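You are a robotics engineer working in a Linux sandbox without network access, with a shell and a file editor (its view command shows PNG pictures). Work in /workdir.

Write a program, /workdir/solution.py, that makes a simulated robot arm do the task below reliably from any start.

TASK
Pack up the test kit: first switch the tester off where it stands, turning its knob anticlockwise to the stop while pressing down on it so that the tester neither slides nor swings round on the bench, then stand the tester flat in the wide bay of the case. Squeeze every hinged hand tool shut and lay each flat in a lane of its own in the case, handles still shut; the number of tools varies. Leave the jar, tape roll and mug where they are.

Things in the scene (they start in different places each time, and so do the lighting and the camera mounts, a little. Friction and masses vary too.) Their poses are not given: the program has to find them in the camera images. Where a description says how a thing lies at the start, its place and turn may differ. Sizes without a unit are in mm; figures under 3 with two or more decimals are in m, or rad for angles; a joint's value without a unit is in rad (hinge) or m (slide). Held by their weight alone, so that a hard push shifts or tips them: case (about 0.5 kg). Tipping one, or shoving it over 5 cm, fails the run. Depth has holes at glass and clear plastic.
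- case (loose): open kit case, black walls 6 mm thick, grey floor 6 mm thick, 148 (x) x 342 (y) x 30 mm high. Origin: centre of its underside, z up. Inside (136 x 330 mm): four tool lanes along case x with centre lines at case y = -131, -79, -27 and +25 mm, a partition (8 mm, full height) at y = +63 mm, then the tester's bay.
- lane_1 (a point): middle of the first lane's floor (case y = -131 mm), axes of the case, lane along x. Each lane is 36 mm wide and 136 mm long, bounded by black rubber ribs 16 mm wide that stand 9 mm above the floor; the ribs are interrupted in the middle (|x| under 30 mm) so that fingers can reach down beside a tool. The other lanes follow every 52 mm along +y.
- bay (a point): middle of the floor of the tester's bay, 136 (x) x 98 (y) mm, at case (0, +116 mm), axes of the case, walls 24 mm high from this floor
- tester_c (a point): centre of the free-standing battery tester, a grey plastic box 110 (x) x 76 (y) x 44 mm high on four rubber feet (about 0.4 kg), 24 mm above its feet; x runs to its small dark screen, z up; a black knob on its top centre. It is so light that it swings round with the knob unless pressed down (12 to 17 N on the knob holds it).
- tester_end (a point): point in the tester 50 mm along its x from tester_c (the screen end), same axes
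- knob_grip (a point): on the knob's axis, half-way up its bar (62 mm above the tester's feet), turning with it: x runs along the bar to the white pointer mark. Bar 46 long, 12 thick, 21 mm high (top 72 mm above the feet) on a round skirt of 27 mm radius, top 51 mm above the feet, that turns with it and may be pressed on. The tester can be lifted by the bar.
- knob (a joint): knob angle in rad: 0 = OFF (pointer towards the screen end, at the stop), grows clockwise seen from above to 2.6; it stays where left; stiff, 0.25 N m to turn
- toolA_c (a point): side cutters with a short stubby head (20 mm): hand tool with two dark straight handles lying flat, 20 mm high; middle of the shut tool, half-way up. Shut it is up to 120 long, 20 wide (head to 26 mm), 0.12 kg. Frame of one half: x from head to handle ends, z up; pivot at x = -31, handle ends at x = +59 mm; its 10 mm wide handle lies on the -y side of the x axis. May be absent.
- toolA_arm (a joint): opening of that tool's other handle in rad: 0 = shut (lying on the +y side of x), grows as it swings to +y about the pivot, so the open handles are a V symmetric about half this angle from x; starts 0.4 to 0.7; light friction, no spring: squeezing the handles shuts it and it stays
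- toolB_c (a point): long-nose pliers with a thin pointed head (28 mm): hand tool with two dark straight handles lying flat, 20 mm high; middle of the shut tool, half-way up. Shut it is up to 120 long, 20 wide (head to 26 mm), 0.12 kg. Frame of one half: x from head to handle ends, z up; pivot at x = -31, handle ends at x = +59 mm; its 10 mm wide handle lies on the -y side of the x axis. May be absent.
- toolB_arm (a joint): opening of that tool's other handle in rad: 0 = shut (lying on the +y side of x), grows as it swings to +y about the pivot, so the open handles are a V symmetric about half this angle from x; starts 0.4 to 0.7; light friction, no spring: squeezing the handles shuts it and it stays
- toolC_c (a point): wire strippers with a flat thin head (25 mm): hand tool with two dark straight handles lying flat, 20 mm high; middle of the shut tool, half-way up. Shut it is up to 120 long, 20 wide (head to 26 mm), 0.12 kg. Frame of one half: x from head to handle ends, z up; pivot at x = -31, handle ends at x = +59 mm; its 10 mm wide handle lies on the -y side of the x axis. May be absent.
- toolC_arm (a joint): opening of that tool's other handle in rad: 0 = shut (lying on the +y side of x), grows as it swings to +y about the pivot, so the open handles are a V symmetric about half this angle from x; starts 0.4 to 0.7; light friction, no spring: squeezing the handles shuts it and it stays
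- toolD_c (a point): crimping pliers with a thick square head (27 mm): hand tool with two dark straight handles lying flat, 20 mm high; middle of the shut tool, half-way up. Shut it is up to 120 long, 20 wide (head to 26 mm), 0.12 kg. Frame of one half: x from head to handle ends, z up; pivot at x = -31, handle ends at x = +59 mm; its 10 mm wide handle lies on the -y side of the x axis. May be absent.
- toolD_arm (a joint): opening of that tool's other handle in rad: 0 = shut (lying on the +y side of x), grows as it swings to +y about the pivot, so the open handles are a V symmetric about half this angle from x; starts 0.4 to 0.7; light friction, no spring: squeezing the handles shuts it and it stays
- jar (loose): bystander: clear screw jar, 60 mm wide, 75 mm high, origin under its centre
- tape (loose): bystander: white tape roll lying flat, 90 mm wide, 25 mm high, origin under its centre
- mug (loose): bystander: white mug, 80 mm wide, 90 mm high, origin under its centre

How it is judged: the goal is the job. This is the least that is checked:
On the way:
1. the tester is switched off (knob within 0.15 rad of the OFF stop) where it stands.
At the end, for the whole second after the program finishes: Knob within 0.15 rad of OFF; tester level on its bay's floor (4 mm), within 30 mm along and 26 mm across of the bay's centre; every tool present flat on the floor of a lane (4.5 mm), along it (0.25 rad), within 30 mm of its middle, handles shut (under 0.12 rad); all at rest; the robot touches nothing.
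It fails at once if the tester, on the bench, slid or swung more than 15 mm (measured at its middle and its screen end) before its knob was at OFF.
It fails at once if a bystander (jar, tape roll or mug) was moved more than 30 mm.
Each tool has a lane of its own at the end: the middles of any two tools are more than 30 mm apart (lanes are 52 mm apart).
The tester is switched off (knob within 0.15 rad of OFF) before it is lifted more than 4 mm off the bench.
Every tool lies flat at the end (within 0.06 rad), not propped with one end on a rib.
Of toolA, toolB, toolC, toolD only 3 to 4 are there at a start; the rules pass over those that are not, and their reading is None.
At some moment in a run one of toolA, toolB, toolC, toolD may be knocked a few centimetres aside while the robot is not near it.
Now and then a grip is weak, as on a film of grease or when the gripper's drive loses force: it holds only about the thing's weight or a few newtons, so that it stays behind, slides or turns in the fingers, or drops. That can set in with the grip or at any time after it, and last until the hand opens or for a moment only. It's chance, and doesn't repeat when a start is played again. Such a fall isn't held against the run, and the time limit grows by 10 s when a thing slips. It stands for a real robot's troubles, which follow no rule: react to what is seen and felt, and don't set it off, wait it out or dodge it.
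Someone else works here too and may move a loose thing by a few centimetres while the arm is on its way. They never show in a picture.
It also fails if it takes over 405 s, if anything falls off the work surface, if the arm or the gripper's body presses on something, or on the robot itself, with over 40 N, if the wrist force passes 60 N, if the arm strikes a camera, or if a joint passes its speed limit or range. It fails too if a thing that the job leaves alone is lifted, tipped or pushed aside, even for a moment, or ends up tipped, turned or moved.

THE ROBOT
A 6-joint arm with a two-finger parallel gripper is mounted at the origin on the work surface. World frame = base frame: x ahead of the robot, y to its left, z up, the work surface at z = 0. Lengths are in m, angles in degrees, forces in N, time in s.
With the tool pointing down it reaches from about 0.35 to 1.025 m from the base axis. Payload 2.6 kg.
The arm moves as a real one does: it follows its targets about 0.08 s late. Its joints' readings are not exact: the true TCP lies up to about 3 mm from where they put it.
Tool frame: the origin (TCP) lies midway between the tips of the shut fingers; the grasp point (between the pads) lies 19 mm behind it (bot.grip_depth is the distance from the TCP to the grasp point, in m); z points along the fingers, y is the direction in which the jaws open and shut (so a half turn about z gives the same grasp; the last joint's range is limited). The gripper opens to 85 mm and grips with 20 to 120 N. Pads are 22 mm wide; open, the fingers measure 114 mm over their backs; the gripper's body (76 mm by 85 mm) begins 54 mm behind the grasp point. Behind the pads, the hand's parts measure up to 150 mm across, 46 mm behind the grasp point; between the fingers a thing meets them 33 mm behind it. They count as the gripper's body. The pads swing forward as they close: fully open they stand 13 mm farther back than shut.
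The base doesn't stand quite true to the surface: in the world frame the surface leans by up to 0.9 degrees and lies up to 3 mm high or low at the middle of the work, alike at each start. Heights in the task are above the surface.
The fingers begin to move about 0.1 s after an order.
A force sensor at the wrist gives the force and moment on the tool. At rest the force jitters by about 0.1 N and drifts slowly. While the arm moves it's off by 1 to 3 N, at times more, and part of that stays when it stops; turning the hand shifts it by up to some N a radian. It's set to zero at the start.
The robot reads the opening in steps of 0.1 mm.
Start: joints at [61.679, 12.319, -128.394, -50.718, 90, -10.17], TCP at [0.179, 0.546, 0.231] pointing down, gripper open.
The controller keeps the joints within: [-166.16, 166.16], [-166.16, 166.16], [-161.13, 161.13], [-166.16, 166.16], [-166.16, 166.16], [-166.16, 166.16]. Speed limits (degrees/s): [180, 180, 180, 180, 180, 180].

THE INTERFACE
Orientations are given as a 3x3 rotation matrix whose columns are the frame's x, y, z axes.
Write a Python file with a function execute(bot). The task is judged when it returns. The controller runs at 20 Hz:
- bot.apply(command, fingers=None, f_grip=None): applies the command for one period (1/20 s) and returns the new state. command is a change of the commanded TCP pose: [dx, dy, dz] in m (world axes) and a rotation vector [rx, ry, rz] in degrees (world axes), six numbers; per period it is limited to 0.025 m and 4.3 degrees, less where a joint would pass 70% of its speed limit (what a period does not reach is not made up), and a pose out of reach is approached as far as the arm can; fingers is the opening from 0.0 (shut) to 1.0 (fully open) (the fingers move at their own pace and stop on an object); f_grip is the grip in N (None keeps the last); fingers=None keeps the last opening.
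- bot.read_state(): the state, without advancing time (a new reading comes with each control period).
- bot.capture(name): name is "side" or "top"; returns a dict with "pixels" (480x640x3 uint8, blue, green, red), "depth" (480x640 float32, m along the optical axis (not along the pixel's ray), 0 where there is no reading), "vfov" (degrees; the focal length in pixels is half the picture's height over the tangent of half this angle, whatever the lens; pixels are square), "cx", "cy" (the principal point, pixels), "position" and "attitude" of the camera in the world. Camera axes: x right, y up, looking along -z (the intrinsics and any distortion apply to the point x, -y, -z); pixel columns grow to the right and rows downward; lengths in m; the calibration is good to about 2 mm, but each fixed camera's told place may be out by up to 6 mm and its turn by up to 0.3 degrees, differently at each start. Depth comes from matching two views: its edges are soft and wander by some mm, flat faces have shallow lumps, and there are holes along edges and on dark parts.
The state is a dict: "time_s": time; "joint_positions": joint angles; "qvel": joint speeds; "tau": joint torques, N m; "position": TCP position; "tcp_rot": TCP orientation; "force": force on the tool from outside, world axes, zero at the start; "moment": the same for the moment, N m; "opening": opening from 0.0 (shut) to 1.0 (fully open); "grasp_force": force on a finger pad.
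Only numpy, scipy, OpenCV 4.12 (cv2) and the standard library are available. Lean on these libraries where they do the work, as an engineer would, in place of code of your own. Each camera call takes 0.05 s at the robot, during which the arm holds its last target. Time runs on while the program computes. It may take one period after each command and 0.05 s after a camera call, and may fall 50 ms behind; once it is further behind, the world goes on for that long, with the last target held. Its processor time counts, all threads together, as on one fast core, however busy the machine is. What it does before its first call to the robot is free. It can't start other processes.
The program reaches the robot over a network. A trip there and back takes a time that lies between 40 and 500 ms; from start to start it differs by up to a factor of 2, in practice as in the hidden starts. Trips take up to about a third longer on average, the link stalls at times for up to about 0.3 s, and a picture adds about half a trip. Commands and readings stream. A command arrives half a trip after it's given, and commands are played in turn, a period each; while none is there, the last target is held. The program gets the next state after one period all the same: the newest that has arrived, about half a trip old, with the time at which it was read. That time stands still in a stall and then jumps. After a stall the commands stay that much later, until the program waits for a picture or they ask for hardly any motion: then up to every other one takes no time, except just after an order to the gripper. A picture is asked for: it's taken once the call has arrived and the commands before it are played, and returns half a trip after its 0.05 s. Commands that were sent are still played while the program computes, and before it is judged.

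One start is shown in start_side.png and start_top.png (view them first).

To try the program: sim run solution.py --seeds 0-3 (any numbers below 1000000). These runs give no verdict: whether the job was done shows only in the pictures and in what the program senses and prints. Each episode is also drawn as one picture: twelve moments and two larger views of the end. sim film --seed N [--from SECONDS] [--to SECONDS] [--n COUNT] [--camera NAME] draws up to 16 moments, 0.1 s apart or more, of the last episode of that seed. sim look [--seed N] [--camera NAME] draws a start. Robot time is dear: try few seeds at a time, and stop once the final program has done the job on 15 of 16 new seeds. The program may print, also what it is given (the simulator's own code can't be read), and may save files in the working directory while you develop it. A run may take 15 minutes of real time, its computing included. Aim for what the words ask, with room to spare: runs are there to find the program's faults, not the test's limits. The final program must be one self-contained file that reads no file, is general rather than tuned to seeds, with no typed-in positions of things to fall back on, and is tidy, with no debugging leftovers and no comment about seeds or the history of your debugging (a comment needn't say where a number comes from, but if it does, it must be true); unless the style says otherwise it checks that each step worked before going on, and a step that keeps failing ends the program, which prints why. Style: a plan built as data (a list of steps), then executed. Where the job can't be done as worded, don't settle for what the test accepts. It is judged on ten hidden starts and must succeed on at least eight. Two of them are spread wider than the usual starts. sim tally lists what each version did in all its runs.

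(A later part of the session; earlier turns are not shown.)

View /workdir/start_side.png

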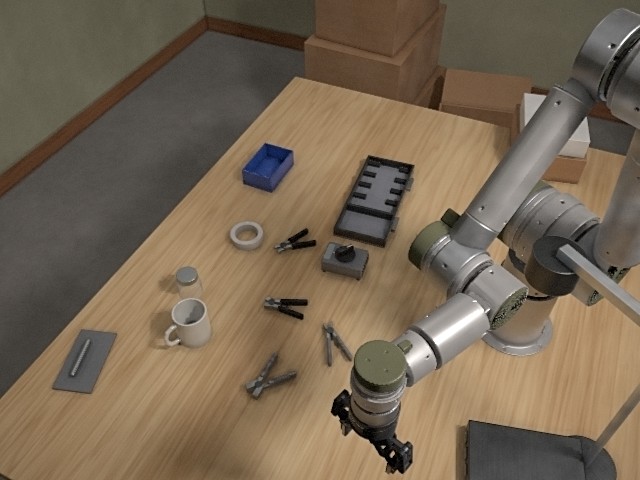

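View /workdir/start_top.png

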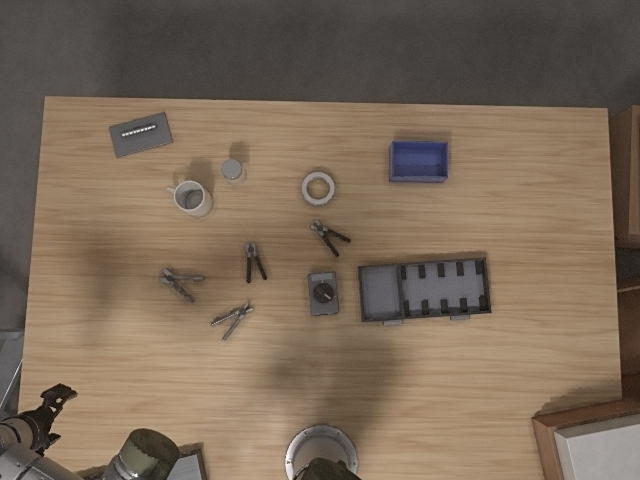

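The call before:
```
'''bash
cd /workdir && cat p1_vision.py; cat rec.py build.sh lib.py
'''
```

```text
"""Pack the test kit: switch the tester off, stand it in its bay, and lay every hand tool, shut, in a lane.

Things are found by fitting the silhouettes of simple 3D models to the top camera's picture, after that camera
has been calibrated on the robot's own fingertips. The side camera, which sees under the hand, confirms that a
thing is still in its place just before the hand goes down. The hand is lowered into contact under a force
guard. The job is a list of steps (make_plan), each tried until its check passes.

Units are m, rad, N and s. After calibration all poses are in the bench frame, whose plane z = 0 is the bench.
"""
from dataclasses import dataclass, field
from typing import Callable

import cv2
import numpy as np
from scipy.interpolate import PchipInterpolator
from scipy.optimize import least_squares
from scipy.spatial import cKDTree
from scipy.spatial.transform import Rotation

# The kit
CASE_SIZE = (0.148, 0.342, 0.030)
CASE_FLOOR = 0.006
LANES_Y = (-0.131, -0.079, -0.027, 0.025)
PARTITION_Y = 0.063
BAY_Y = 0.116
TESTER_SIZE = (0.110, 0.076)
TESTER_TOP = 0.046
SKIRT_TOP = 0.051
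SKIRT_RADIUS = 0.027
BAR_TOP = 0.072
BAR_WIDTH = 0.012
KNOB_RANGE = 2.6
HANDLE_LENGTH = 0.090        # from the pivot
HANDLE_WIDTH = 0.010
TOOL_HEIGHT = 0.020
NEARLY_SHUT = 0.15           # a tool that looks more open than this cannot be lying on its side
RIB_HEIGHT = 0.009
TALLEST = 0.095              # the mug, with a margin

# The robot
PERIOD = 0.05
MAX_OPENING = 0.085
SHOULDER_OFFSET = 0.10       # sideways distance of the hand from the plane of the first joint
WRIST_RANGE = np.radians(158)
TRAVEL_HEIGHT = 0.13
UPRIGHT_REACH = 0.398        # nearer the base, the elbow cannot fold enough for the hand to point straight down
HAND_LENGTH = 0.24           # from the wrist to the fingertips
TIME_LIMIT = 405.0

# The bird's-eye map of the bench
CELL = 0.0025
MAP_X = np.arange(0.15, 1.0, CELL)
MAP_Y = np.arange(-0.70, 0.70, CELL)


class StepFailed(Exception):
    """An attempt at a step went wrong; the message says how."""


# ---------------------------------------------------------------------------------------------- geometry

def wrap(angle, period=2 * np.pi):
    return (angle + period / 2) % period - period / 2


def heading(angle):
    return np.array([np.cos(angle), np.sin(angle)])


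def turn2(angle):
    c, s = np.cos(angle), np.sin(angle)
    return np.array([[c, -s], [s, c]])


def to_bench(pose, local):
    """Points given in the frame of a planar pose (x, y, yaw, ...), as bench x and y."""
    return np.asarray(local) @ turn2(pose[2]).T + pose[:2]


def to_local(pose, points):
    return (np.asarray(points) - pose[:2]) @ turn2(pose[2])


def box(xs, ys, zs):
    return np.array([(x, y, z) for x in xs for y in ys for z in zs], float)


def centred_box(length, width, z0, z1):
    return box((-length / 2, length / 2), (-width / 2, width / 2), (z0, z1))


def posed(pose, solid):
    return np.c_[to_bench(pose, solid[:, :2]), solid[:, 2]]


def cell_of(xy):
    """Map (column, row) of bench points."""
    xy = np.asarray(xy)
    return np.stack([xy[..., 1] - MAP_Y[0], xy[..., 0] - MAP_X[0]], -1) / CELL


def map_points():
    return np.stack(np.meshgrid(MAP_X, MAP_Y, indexing="ij"), -1)


def draw(outlines, shape, origin=(0, 0), fine=4):
    """Share of each pixel that is covered by the convex hulls of some sets of pixel positions."""
    canvas = np.zeros((shape[0] * fine, shape[1] * fine), np.uint8)
    for outline in outlines:
        corners = np.round(((outline - origin + 0.5) * fine - 0.5) * 16).astype(np.int32)
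        cv2.fillConvexPoly(canvas, cv2.convexHull(corners), 255, cv2.LINE_8, 4)
    return cv2.resize(canvas, shape[::-1], interpolation=cv2.INTER_AREA).astype(np.float32) / 255


def footprint(solids, margin=0.0):
    """Map cells under some solids, or within a margin of them."""
    cover = draw([cell_of(s[:, :2]) for s in solids], (len(MAP_X), len(MAP_Y)), fine=1)
    return cv2.distanceTransform((cover == 0).astype(np.uint8), cv2.DIST_L2, 3) * CELL <= margin


def blur(image, sigma):
    return cv2.GaussianBlur(image.astype(np.float32), (0, 0), sigma)


def masked_blur(image, mask, sigma):
    return blur(image * mask, sigma) / (blur(mask, sigma) + 1e-6)


def grow(mask, pixels):
    kernel = cv2.getStructuringElement(cv2.MORPH_ELLIPSE, (2 * pixels + 1,) * 2)
    return cv2.dilate(mask.astype(np.uint8), kernel) > 0


# ------------------------------------------------------------------------------------------------ models
# A model turns a pose into a list of convex solids, each given by its corners.

def case_model(pose):
    return [posed(pose, centred_box(*CASE_SIZE[:2], 0, CASE_SIZE[2]))]


def tester_model(pose):
    return [posed(pose, centred_box(*TESTER_SIZE, 0.004, TESTER_TOP))]


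def tool_model(pose):
    """The pose is the pivot's x and y, the direction midway between the handles, the opening and the head's length."""
    x, y, yaw, opening, head = pose
    solids = [posed(pose, centred_box(0.015, 0.015, 0, TOOL_HEIGHT))]
    for side in (-1, 1):
        half = (x, y, yaw + side * opening / 2)
        solids.append(posed(half, box((0, HANDLE_LENGTH), (0, side * HANDLE_WIDTH), (0.003, TOOL_HEIGHT - 0.003))))
        solids.append(posed(half, box((-head, 0), (0, -side * HANDLE_WIDTH), (0.004, TOOL_HEIGHT - 0.004))))
    return solids


def tool_middle(pose):
    return to_bench(pose, ((HANDLE_LENGTH - pose[4]) / 2, 0))


@dataclass
class Tool:
    pose: np.ndarray
    base: float = 0.0        # height of its underside
    on_side: bool = False
    lane: int | None = None  # the lane in which it is properly stowed

    def solids(self, pose=None):
        return [s + (0, 0, self.base) for s in tool_model(self.pose if pose is None else pose)]


SHUT_FINGERS = (box((-0.011, 0.011), (-0.0075, 0.0075), (-0.037, -0.004)),
                box((-0.007, 0.007), (-0.0145, 0.0145), (-0.045, -0.013)))
HAND_ENVELOPE = (box((-0.015, 0.015), (-0.06, 0.06), (-0.05, 0)), box((-0.045, 0.045), (-0.08, 0.08), (-0.2, -0.045)))


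# ------------------------------------------------------------------------------------------------ vision

@dataclass
class Frame:
    """A rigid transform."""
    rotation: np.ndarray = field(default_factory=lambda: np.eye(3))
    origin: np.ndarray = field(default_factory=lambda: np.zeros(3))

    def express(self, position, attitude):
        """A world pose, in this frame."""
        return (position - self.origin) @ self.rotation, self.rotation.T @ attitude


class View:
    """One picture, with what each pixel shows: its height and how unlike bare wood it is."""

    COLOUR_BLUR = 1.3        # pixels; colour is less sharp than brightness

    def __init__(self, shot, bench, correction):
        self.focal = shot["pixels"].shape[0] / 2 / np.tan(np.radians(shot["vfov"]) / 2)
        self.centre = np.array([shot["cx"], shot["cy"]])
        self.told = bench.express(shot["position"], shot["attitude"])
        self.correct(correction)
        pixels = shot["pixels"].astype(np.float32)
        self.grey = pixels.mean(2)
        self._measure_heights(shot["depth"])
        self._measure_cover(pixels[..., 2] - pixels[..., 0])

    def correct(self, correction):
        """Apply a shift and a turn (six numbers) to the camera's told pose."""
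        self.position = self.told[0] + correction[:3]
        self.attitude = Rotation.from_rotvec(correction[3:]).as_matrix() @ self.told[1]

    def _measure_heights(self, depth):
        rows, cols = np.indices(depth.shape, np.float32)
        rays = np.stack([(cols - self.centre[0]) / self.focal, (self.centre[1] - rows) / self.focal,
                         -np.ones_like(cols)], -1) @ self.attitude.T
        self.points = self.position + rays * depth[..., None]
        self.valid = depth > 0
        sample = self.points[::5, ::5][self.valid[::5, ::5]]
        sample = sample[(np.abs(sample - (0.55, 0, 0)) < (0.35, 0.6, 0.05)).all(1)]
        basis = np.c_[sample[:, :2], np.ones(len(sample))]
        self.plane = np.array([0, 0, np.median(sample[:, 2])])
        for band in (0.02, 0.01, 0.006, 0.006):
            near = np.abs(basis @ self.plane - sample[:, 2]) < band
            self.plane = np.linalg.lstsq(basis[near], sample[near, 2], rcond=None)[0]
        height = self.points[..., 2] - self.points[..., :2] @ self.plane[:2] - self.plane[2]
        self.height = masked_blur(height, self.valid, 1.0)

    def _measure_cover(self, warmth):
        """Wood is warm in colour and all the things are grey: cover is the share of the warmth that is missing."""
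        level = self.valid & (np.abs(self.height) < 0.008)
        wood = level & (warmth > 0.7 * np.median(warmth[level]))
        local = masked_blur(warmth[::4, ::4], wood[::4, ::4], 5)
        local = cv2.resize(np.maximum(local, 0.5 * np.median(warmth[level])), warmth.shape[::-1])
        self.wood_grey = cv2.resize(masked_blur(self.grey[::4, ::4], wood[::4, ::4], 8), warmth.shape[::-1])
        self.cover = np.clip(1 - warmth / local, 0, 1)
        self.hidden = grow(self.height > TALLEST + 0.015, 4) | (self.height < -0.05)

    def project(self, points):
        seen = (points - self.position) @ self.attitude
        return self.centre + self.focal * seen[..., :2] * (1, -1) / -seen[..., 2:]

    def sample(self, image, xy, z):
        """The values of an image at a grid of bench points at one height."""
        at = self.project(np.dstack([xy, np.full(xy.shape[:2], z)])).astype(np.float32)
        return cv2.remap(image.astype(np.float32), at[..., 0], at[..., 1], cv2.INTER_LINEAR)

    def bird_view(self, image, z):
        return self.sample(image, map_points(), z)

    def silhouette(self, solids):
        return draw([self.project(s) for s in solids], self.grey.shape, fine=1) > 0

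    def fit(self, model, pose, steps, ignore=None, evidence=None, margin=7):
        """Adjust a pose so that the model's silhouette matches the picture.

        steps gives each number's scale, 0 to hold it. Returns the pose and the correlation reached."""
        evidence = self.cover if evidence is None else evidence
        ignore = self.hidden if ignore is None else ignore
        window, cover = self.window(model(pose), margin)

        def render(trial):
            return blur(cover(model(trial)), self.COLOUR_BLUR)

        used = grow(render(pose) > 0.5, margin) & ~ignore[window]
        seen = evidence[window][used]
        if len(seen) < 100:
            return np.array(pose, float), 0.0

        def residual(trial):
            drawn = render(trial)[used]
            drawn -= drawn.mean()
            return drawn * max(drawn @ seen / (drawn @ drawn + 1e-6), 0.3 * seen.max()) - (seen - seen.mean())

        pose, left = refine(residual, pose, steps, 0.15)
        return pose, float(np.sqrt(max(0.0, 1 - left.var() / (seen.var() + 1e-9))))

    def window(self, solids, margin):
        """The part of the picture around some solids, and a function that draws solids in it."""
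        corners = self.project(np.vstack(solids))
        size = np.array(self.grey.shape[::-1])
        low = np.clip(corners.min(0).astype(int) - margin, 0, size - 2)
        high = np.clip(corners.max(0).astype(int) + margin + 1, low + 2, size)
        return (np.s_[low[1]:high[1], low[0]:high[0]],
                lambda others: draw([self.project(s) for s in others], (high - low)[::-1], low))


def refine(residual, pose, steps, outlier):
    """Robust least squares over a pose, with differences wide enough for drawn pictures."""
    pose, steps = np.array(pose, float), np.array(steps, float)
    axes = np.diag(steps)[steps > 0]

    def jacobian(change):
        at = pose + change @ axes
        return np.array([residual(at + axis / 2) - residual(at - axis / 2) for axis in axes]).T

    best = least_squares(lambda change: residual(pose + change @ axes), np.zeros(len(axes)), jacobian,
                         loss="soft_l1", f_scale=outlier, max_nfev=14, xtol=1e-2, ftol=1e-3)
    return pose + best.x @ axes, best.fun


def templates(model, poses, cell, radius):
    """A model seen from above in each of some poses at the origin, as zero-mean patterns of unit norm."""
    half = int(radius / cell) + 4
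    result = []
    for pose in poses:
        inside = blur(draw([s[:, 1::-1] / cell + half for s in model(pose)], (2 * half + 1,) * 2), 1.0)
        near = grow(inside > 0.3, 4)
        pattern = (inside - inside[near].mean()) * near
        result.append((np.array(pose, float), pattern / np.linalg.norm(pattern)))
    return result


def best_match(evidence, patterns):
    """The pose and the place (row, column) of the pattern that best explains a map."""
    half = len(patterns[0][1]) // 2
    padded = cv2.copyMakeBorder(evidence.astype(np.float32), *[half] * 4, cv2.BORDER_CONSTANT)
    peaks = [cv2.minMaxLoc(cv2.matchTemplate(padded, pattern, cv2.TM_CCORR)) for _, pattern in patterns]
    best = int(np.argmax([peak[1] for peak in peaks]))
    return patterns[best][0].copy(), np.array(peaks[best][3][::-1])


def find_box(evidence, patterns):
    """Rough pose of a rectangular thing anywhere on the map."""
    pose, place = best_match(evidence[::2, ::2], patterns)
    pose[:2] = (MAP_X[0], MAP_Y[0]) + place * 2 * CELL
    return pose


BOX_POSES = [(0, 0, yaw) for yaw in np.radians(np.arange(0, 180, 5))]
CASE_PATTERNS = templates(case_model, BOX_POSES, 2 * CELL, 0.19)
TESTER_PATTERNS = templates(tester_model, BOX_POSES, 2 * CELL, 0.07)
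TOOL_PATTERNS = templates(tool_model, [(*(-0.03 * heading(yaw)), yaw, opening, 0.025)
                                       for yaw in np.radians(np.arange(0, 360, 7.5))
                                       for opening in (0.0, 0.22, 0.44, 0.64)], CELL, 0.07)
BOX_STEPS = (0.002, 0.002, 0.015)
TOOL_STEPS = (0.002, 0.002, 0.03, 0.05, 0.003)
RIGID_TOOL_STEPS = (0.002, 0.002, 0.03, 0, 0)


def find_case(view):
    pose = find_box(view.bird_view(view.cover * ~view.hidden, 0.02), CASE_PATTERNS)
    pose, _ = view.fit(case_model, pose, BOX_STEPS)
    pose, quality = view.fit(case_model, pose, BOX_STEPS, view.hidden | latches(view, pose))
    if quality < 0.8:
        raise StepFailed("the case is not to be seen")
    return pose


def latches(view, case):
    """Pixels near the latches that stick out of the case's long sides, whichever way round it is."""
    return view.silhouette([posed(case, centred_box(0.19, 0.075, 0, 0.03) + (0, y, 0)) for y in (-0.09, 0.09)])


def face_bay(view, case):
    """The empty case's pose, turned so that its +y runs to the bay: the ribs darken the other end."""
    def brightness(side):
        local = np.stack(np.meshgrid((-0.055, -0.045, 0.045, 0.055), side * np.linspace(0.08, 0.15, 30)), -1)
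        return view.sample(view.grey, to_bench(case, local), 0.012).mean()
    return case if brightness(1) > brightness(-1) else case + (0, 0, np.pi)


def find_tester(view):
    """Rough pose of the tester, its yaw known only to a half turn, and the rough height of its feet."""
    box_high = np.exp(-((view.height - 0.058) / 0.024) ** 4) * (view.cover > 0.4)
    bird = view.bird_view(box_high, TESTER_TOP)
    pose = find_box(bird, TESTER_PATTERNS)
    if bird[footprint(tester_model(pose))].mean() < 0.5:
        raise StepFailed("the tester is not to be seen")
    local = np.stack(np.meshgrid(np.linspace(-0.035, 0.035, 9), np.linspace(-0.022, 0.022, 7)), -1)
    return pose, np.median(view.sample(view.height, to_bench(pose, local), 0.055)) - SKIRT_TOP


def unexplained(seen, layers):
    """What is left of some pixels when each layer of a drawing is given the shade that suits it best."""
    layers = np.reshape(layers, (len(layers), -1))
    shades = np.linalg.solve(layers @ layers.T + 1e-3 * np.eye(len(layers)), layers @ seen.ravel())
    return shades @ layers - seen.ravel()


def disc(xy, radius, z):
    return np.c_[xy[:2] + radius * heading(np.linspace(0, 2 * np.pi, 24)).T, np.full(24, z)]


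def fit_tester_in_case(view, pose, base):
    """Refine the pose of the tester where it is not against wood, by its dark knob on its grey top."""
    body = centred_box(*TESTER_SIZE, base + 0.015, base + TESTER_TOP)
    window, cover = view.window([posed(pose, body)], 5)
    seen = np.sqrt(view.grey[window])

    def residual(trial):
        return unexplained(seen, [np.ones_like(seen), cover([posed(trial, body)]), cover([posed(trial, body[1::2])]),
                                  cover([disc(trial, SKIRT_RADIUS, base + TESTER_TOP)])])

    return refine(residual, refine(residual, pose, BOX_STEPS, 0.5)[0], BOX_STEPS, 0.5)[0]


def find_knob(view, tester, base):
    """The knob's pose (x, y, direction of the white pointer) and its angle from OFF."""
    bar = centred_box(0.046, BAR_WIDTH, base + SKIRT_TOP, base + BAR_TOP)
    mark = box((0.003, 0.022), (-0.0015, 0.0015), (base + BAR_TOP + 0.0015,))
    rim = base + (TESTER_TOP + SKIRT_TOP) / 2
    surround = [disc(tester, SKIRT_RADIUS + 0.007, rim)]
    window, cover = view.window(surround, 1)
    used = cover(surround) > 0.5
    seen = np.sqrt(view.grey[window][used])

    def residual(trial):
        parts = (disc(trial, SKIRT_RADIUS, rim), posed(trial, bar), posed(trial, bar[1::2]), posed(trial, mark))
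        return unexplained(seen, [np.ones_like(seen)] + [blur(cover([part]), 0.5)[used] for part in parts])

    angles = np.radians(np.arange(0, 360, 3))
    along = np.linspace(0.007, 0.019, 7)[None, :, None] * heading(angles).T[:, None]
    across = heading(angles + np.pi / 2).T[:, None]

    def line(offset):
        return view.sample(view.grey, tester[:2] + along + offset * across, base + BAR_TOP)

    contrast = np.max([(line(shift) - np.maximum(line(shift - 0.004), line(shift + 0.004))).mean(1)
                       for shift in (-0.001, 0, 0.001)], 0)
    if contrast.max() < 8:
        raise StepFailed("the knob's pointer is not to be seen")
    knob, _ = refine(residual, (*tester[:2], angles[contrast.argmax()]), (0.001, 0.001, 0.06), 0.7)
    # The knob's range is less than a half turn, so only one end of the tester can be the screen end.
    return knob, wrap(tester[2] - knob[2] - KNOB_RANGE / 2, np.pi) + KNOB_RANGE / 2


def find_bench_tools(view, ignore):
    """The tools that lie on the bench."""
    bird = view.bird_view(view.cover * ~ignore, TOOL_HEIGHT / 2)
    _, labels, stats, _ = cv2.connectedComponentsWithStats(grow(bird > 0.45, 1).astype(np.uint8))
    white = view.grey > 1.05 * view.wood_grey
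    tools = []
    for label, (left, top, width, height, area) in enumerate(stats):
        if label == 0 or not 250 < area < 4000 or max(width, height) < 28:
            continue
        blob = grow(labels == label, 3)
        poses = []
        while len(poses) < 4 and (bird[blob] > 0.45).sum() > 150:
            pose, place = best_match((bird * blob)[top:top + height, left:left + width], TOOL_PATTERNS)
            pose[:2] += (MAP_X[top], MAP_Y[left]) + place * CELL
            blob &= ~footprint(tool_model(pose), 0.006)
            poses.append(pose)
        # Things that touch are fitted in turn, each with the others masked.
        for last_round in (False, True) if len(poses) > 1 else (True,):
            for pose in poses:
                solids = [s for other in poses if other is not pose and other[4] > 0 for s in tool_model(other)]
                others = ignore | grow(view.silhouette(solids), 1)
                pose[:], quality = view.fit(tool_model, pose, TOOL_STEPS, others, margin=5)
                body = view.silhouette(tool_model(pose))
                if (last_round and quality > 0.8 and 0.008 < pose[4] < 0.042
                        and white[body].mean() < 0.5 and ignore[body].mean() < 0.5):
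                    tools.append(Tool(np.r_[pose[:3], max(pose[3], 0), np.clip(pose[4], 0.016, 0.028)]))
    for tool in tools:
        if tool.pose[3] < NEARLY_SHUT:
            pivot = find_pivot(view, tool.pose, 0, 4)
            tool.on_side = pivot is None
            if not tool.on_side and (tool_middle(tool.pose) - pivot) @ heading(tool.pose[2]) < 0:
                turned = np.r_[pivot, tool.pose[2] + np.pi, 0, 0.025]
                tool.pose, _ = view.fit(tool_model, turned, RIGID_TOOL_STEPS, ignore, margin=5)
    return tools


def empty_case(view, case, reference, reference_case):
    """The brightness and the heights that a view would show if the case were as empty as in a reference view."""
    corners = centred_box(*CASE_SIZE[:2], 0.015, 0.015)[::2]
    warp = cv2.getPerspectiveTransform(reference.project(posed(reference_case, corners)).astype(np.float32),
                                       view.project(posed(case, corners)).astype(np.float32))
    grey, height = (cv2.warpPerspective(image, warp, view.grey.shape[::-1])
                    for image in (reference.grey, reference.height))
    inside = view.silhouette(case_model(case))
    return np.where(grow(inside, 1), grey, view.wood_grey), height * grow(inside, 7)


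def find_pivot(view, pose, base, aside):
    """Where a nearly shut tool shows its dark pivot disc between two bright steel parts, up to some mm aside from
    its axis. None if it does not: then the tool lies on its side."""
    along, across = np.arange(-68, 69) * 0.001, np.arange(-aside - 5, aside + 6) * 0.001
    grid = to_bench((*tool_middle(pose), pose[2]), np.stack(np.meshgrid(along, across), -1))
    strip = view.sample(view.grey, grid, base + TOOL_HEIGHT)
    spot = cv2.dilate(strip, np.ones((7, 9), np.uint8))
    steel = (cv2.blur(strip, (5, 9)) + cv2.dilate(cv2.blur(strip, (3, 3)), np.ones((7, 5), np.uint8))) / 2
    shade = (spot[:, 14:-14] / (np.minimum(steel[:, :-28], steel[:, 28:]) + 1))[5:-5]
    shade[:, np.abs(np.abs(along[14:-14]) - 0.032) > 0.017] = 1
    row, col = np.unravel_index(shade.argmin(), shade.shape)
    print("DBG pivot", aside, round(float(shade.min()), 2)) if shade.min() > .68 else None
    return grid[row + 5, col + 14] if shade[row, col] < 0.77 else None


def fit_tool_looks(view, background, pose, base, pivot):
    """Refine the rough pose of a tool that is not against wood, by its handles, steel parts and pivot disc."""
    top = base + TOOL_HEIGHT - 0.002
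    window, cover = view.window([s + (0, 0, base) for s in tool_model(pose)], 9)
    seen, behind = np.sqrt(view.grey[window]), np.sqrt(background[window])

    def residual(trial):
        halves = [((*trial[:2], trial[2] + side * trial[3] / 2), side) for side in (-1, 1)]

        def faces(x0, x1, sign):
            return [posed(half, box((x0, x1), sign * side * np.array([0.001, 0.009]), (top,))) for half, side in halves]

        body = cover([s + (0, 0, base) for s in tool_model(trial)])
        hinge = cover([disc(trial, 0.0075, top)])
        steel = cover(faces(0, 0.021, 1) + faces(-trial[4], 0, -1)) * (1 - hinge)
        around = behind * (1 - body)
        handles = cover(faces(0.022, HANDLE_LENGTH, 1))
        return unexplained(seen, [around, around * blur(body, 2.5), body, hinge, steel, handles])

    def cost(trial):
        return np.sqrt(1 + (residual(trial) / 0.5) ** 2).sum()

    middle = tool_middle(pose)
    turns = np.linspace(-0.2, 0.2, 5)
    if pivot is None:
        starts = [np.r_[middle + turn2(yaw + turn) @ (along - 0.0325, aside), yaw + turn, pose[3], 0.025]
                  for yaw in (pose[2], pose[2] + np.pi) for turn in turns[1:4]
                  for along in (-0.008, 0, 0.008) for aside in (-0.005, 0, 0.005)]
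    else:
        yaw = pose[2] + np.pi * ((middle - pivot) @ heading(pose[2]) < 0)
        starts = [np.r_[pivot, yaw + turn, pose[3], 0.025] for turn in turns]
    best, _ = refine(residual, min(starts, key=cost), TOOL_STEPS, 0.5)
    best[3:] = np.clip(best[3:], (0, 0.018), (1, 0.03))
    strayed = abs(to_local(pose, tool_middle(best))[1]) > (0.006 if pivot is None else 0.009)
    return pose if strayed else best


def find_case_tools(view, case, background, ignore, most):
    """Tools in or on the case, given how it looks when empty."""
    grey, height = background
    changed = blur(np.abs(np.sqrt(view.grey) - np.sqrt(grey)), 2.0) > 0.25
    rise = view.bird_view(np.clip(view.height - height, 0, 0.022) * (changed & ~ignore), 0.025)
    area = footprint(case_model(case), 0.035)
    rise *= area
    left, top, width, rows = cv2.boundingRect(area.astype(np.uint8))
    found = []
    for _ in range(most):
        pose, place = best_match(rise[top:top + rows, left:left + width], TOOL_PATTERNS)
        pose[:2] += (MAP_X[top], MAP_Y[left]) + place * CELL
        if rise[footprint(tool_model(pose))].mean() < 0.0065:
            break
        spine = to_bench(pose, np.stack(np.meshgrid(np.linspace(0.005, 0.06, 12), (-0.003, 0.003)), -1))
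        base = np.clip(np.median(view.sample(view.height, spine, 0.03)) - TOOL_HEIGHT + 0.001, CASE_FLOOR, 0.06)
        base = CASE_FLOOR if base < CASE_FLOOR + 0.006 else base
        rise[footprint(tool_model(pose), 0.01)] = 0
        pose = fit_tool_looks(view, grey, pose, base, find_pivot(view, pose, base, 7))
        on_side = pose[3] < NEARLY_SHUT and find_pivot(view, pose, base, 3) is None
        rise[footprint(tool_model(pose), 0.01)] = 0
        found.append(Tool(pose, base, on_side))
    return found


def bulky(view, known):
    """Pixels of known things, and of others that are too broad or too high to be tools."""
    broad = grow(~grow((view.cover < 0.62) | known, 10), 13)
    return known | broad | grow(view.height > 0.042, 3)


def search(view, model, pose, steps, ignore, reach):
    """Fit a model whose silhouette may lie up to some pixels away from where its pose puts it."""
    solids = model(pose)
    corners = view.project(np.vstack(solids))
    low, high = corners.min(0).astype(int) - 5, corners.max(0).astype(int) + 6
    if (low < 0).any() or (high > view.grey.shape[::-1]).any():
        return np.array(pose, float), 0.0
    drawn = blur(draw([view.project(s) for s in solids], (high - low)[::-1], low), view.COLOUR_BLUR)
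    near = grow(drawn > 0.5, 4)
    padded = np.pad(np.where(ignore, 0.4, view.cover).astype(np.float32), reach)
    scores = cv2.matchTemplate(padded[low[1]:high[1] + 2 * reach, low[0]:high[0] + 2 * reach],
                               (drawn - drawn[near].mean()) * near, cv2.TM_CCORR)
    shift = np.array(cv2.minMaxLoc(scores)[3]) - reach
    middle = np.vstack(solids).mean(0)
    per_metre = (view.project(middle + np.eye(3)[:2] * 0.01) - view.project(middle)).T / 0.01
    start = np.array(pose, float)
    start[:2] += np.linalg.solve(per_metre, shift)
    return view.fit(model, start, steps, ignore)


def find_fingertips(view, position, attitude):
    """How far the shut fingertips seem to be (x, y) from where the robot has them, and the quality of the fit."""
    def place(solid, shift):
        return solid @ attitude.T + position + (*shift, 0)

    def model(shift):
        return [place(solid, shift) for solid in SHUT_FINGERS]

    def knuckles(shift):
        return view.silhouette([place(box((-0.02, 0.02), (-0.08, 0.08), (-0.1, -0.04)), shift)])

    shift, _ = search(view, model, (0, 0), (0.002, 0.002), knuckles((0, 0)), 7)
    return view.fit(model, shift, (0.002, 0.002), knuckles(shift))


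def camera_correction(view, points, pixels, slack):
    """The likeliest small error of the camera's told pose, given the pixels at which known points were seen.

    All the points may be out by one unknown multiple of their slack vectors."""
    spread = np.array([0.004] * 3 + [0.003] * 3)

    def residual(scaled):
        view.correct(scaled[:6] * spread)
        seen = view.project(np.array(points) + scaled[6] * np.array(slack))
        return np.r_[(seen - pixels).ravel() / 0.35, scaled]

    best = least_squares(residual, np.zeros(7))
    print("DBG cam", best.x.round(2), (best.fun[:-7] * .35).round(2))
    if np.abs(best.fun).max() > 6:
        raise StepFailed("the sightings for the camera's calibration disagree")
    return best.x[:6] * spread


_execute = execute
def execute(bot):
    import pickle, os, traceback
    shots = []; log = []
    class P:
        def capture(s, n):
            c = bot.capture(n); shots.append((n, c, bot.read_state(), J[0].arm.bench.rotation, J[0].arm.bench.origin, J[0].corrections[n].copy())); return c
        def read_state(s): return bot.read_state()
        def apply(s, c, f=None, g=None):
            if HOOK: f, g = HOOK(J[0], f, g)
            r = bot.apply(c, f, g); log.append((J[0].arm.goal, f, r)); return r
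    J = []
    init = Job.__init__
    def init2(s, b): J.append(s); init(s, b)
    Job.__init__ = init2
    try: _execute(P())
    except Exception: print(traceback.format_exc())
    name = 'data/r%04d.pkl' % int(abs(shots[0][1]['position'][0]) * 1e7 % 10000)
    for sh in shots:
        c = sh[1]; c['pixels'] = cv2.imencode('.png', c['pixels'])[1]; c['depth'] = cv2.imencode('.png', np.clip(c['depth'] * 5000, 0, 65535).astype(np.uint16))[1]
    print('saved', name); pickle.dump((shots[-65:], log), open(name, 'wb'))
HOOK = None
cat p1_vision.py p2_arm.py p3_job.py | grep -v DBG > solution.py
import pickle
exec(open('p1_vision.py').read()+open('p2_arm.py').read()+open('p3_job.py').read())
def load(n):
    sh,log=pickle.load(open('data/r%s.pkl'%n,'rb'))
    for x in sh:
        c=x[1]; c['pixels']=cv2.imdecode(c['pixels'],1); c['depth']=cv2.imdecode(c['depth'],-1).astype(np.float32)/5000
    return sh,log
def mk(xs):
    x=xs[0]; D=np.array([y[1]['depth'] for y in xs]); v=View(dict(x[1],depth=D.sum(0)/np.maximum((D>0).sum(0),1).astype(np.float32)),Frame(x[3],x[4]),x[5]); v.px=x[1]['pixels']; v.t=x[2]['time_s']; return v
def surveys(sh):
    o=[];i=0
    while i<len(sh)-1:
        if sh[i][0]==sh[i+1][0]=='top' and sh[i+1][2]['time_s']-sh[i][2]['time_s']<1.1: o.append(mk(sh[i:i+2])); i+=1
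        i+=1
    return o
```

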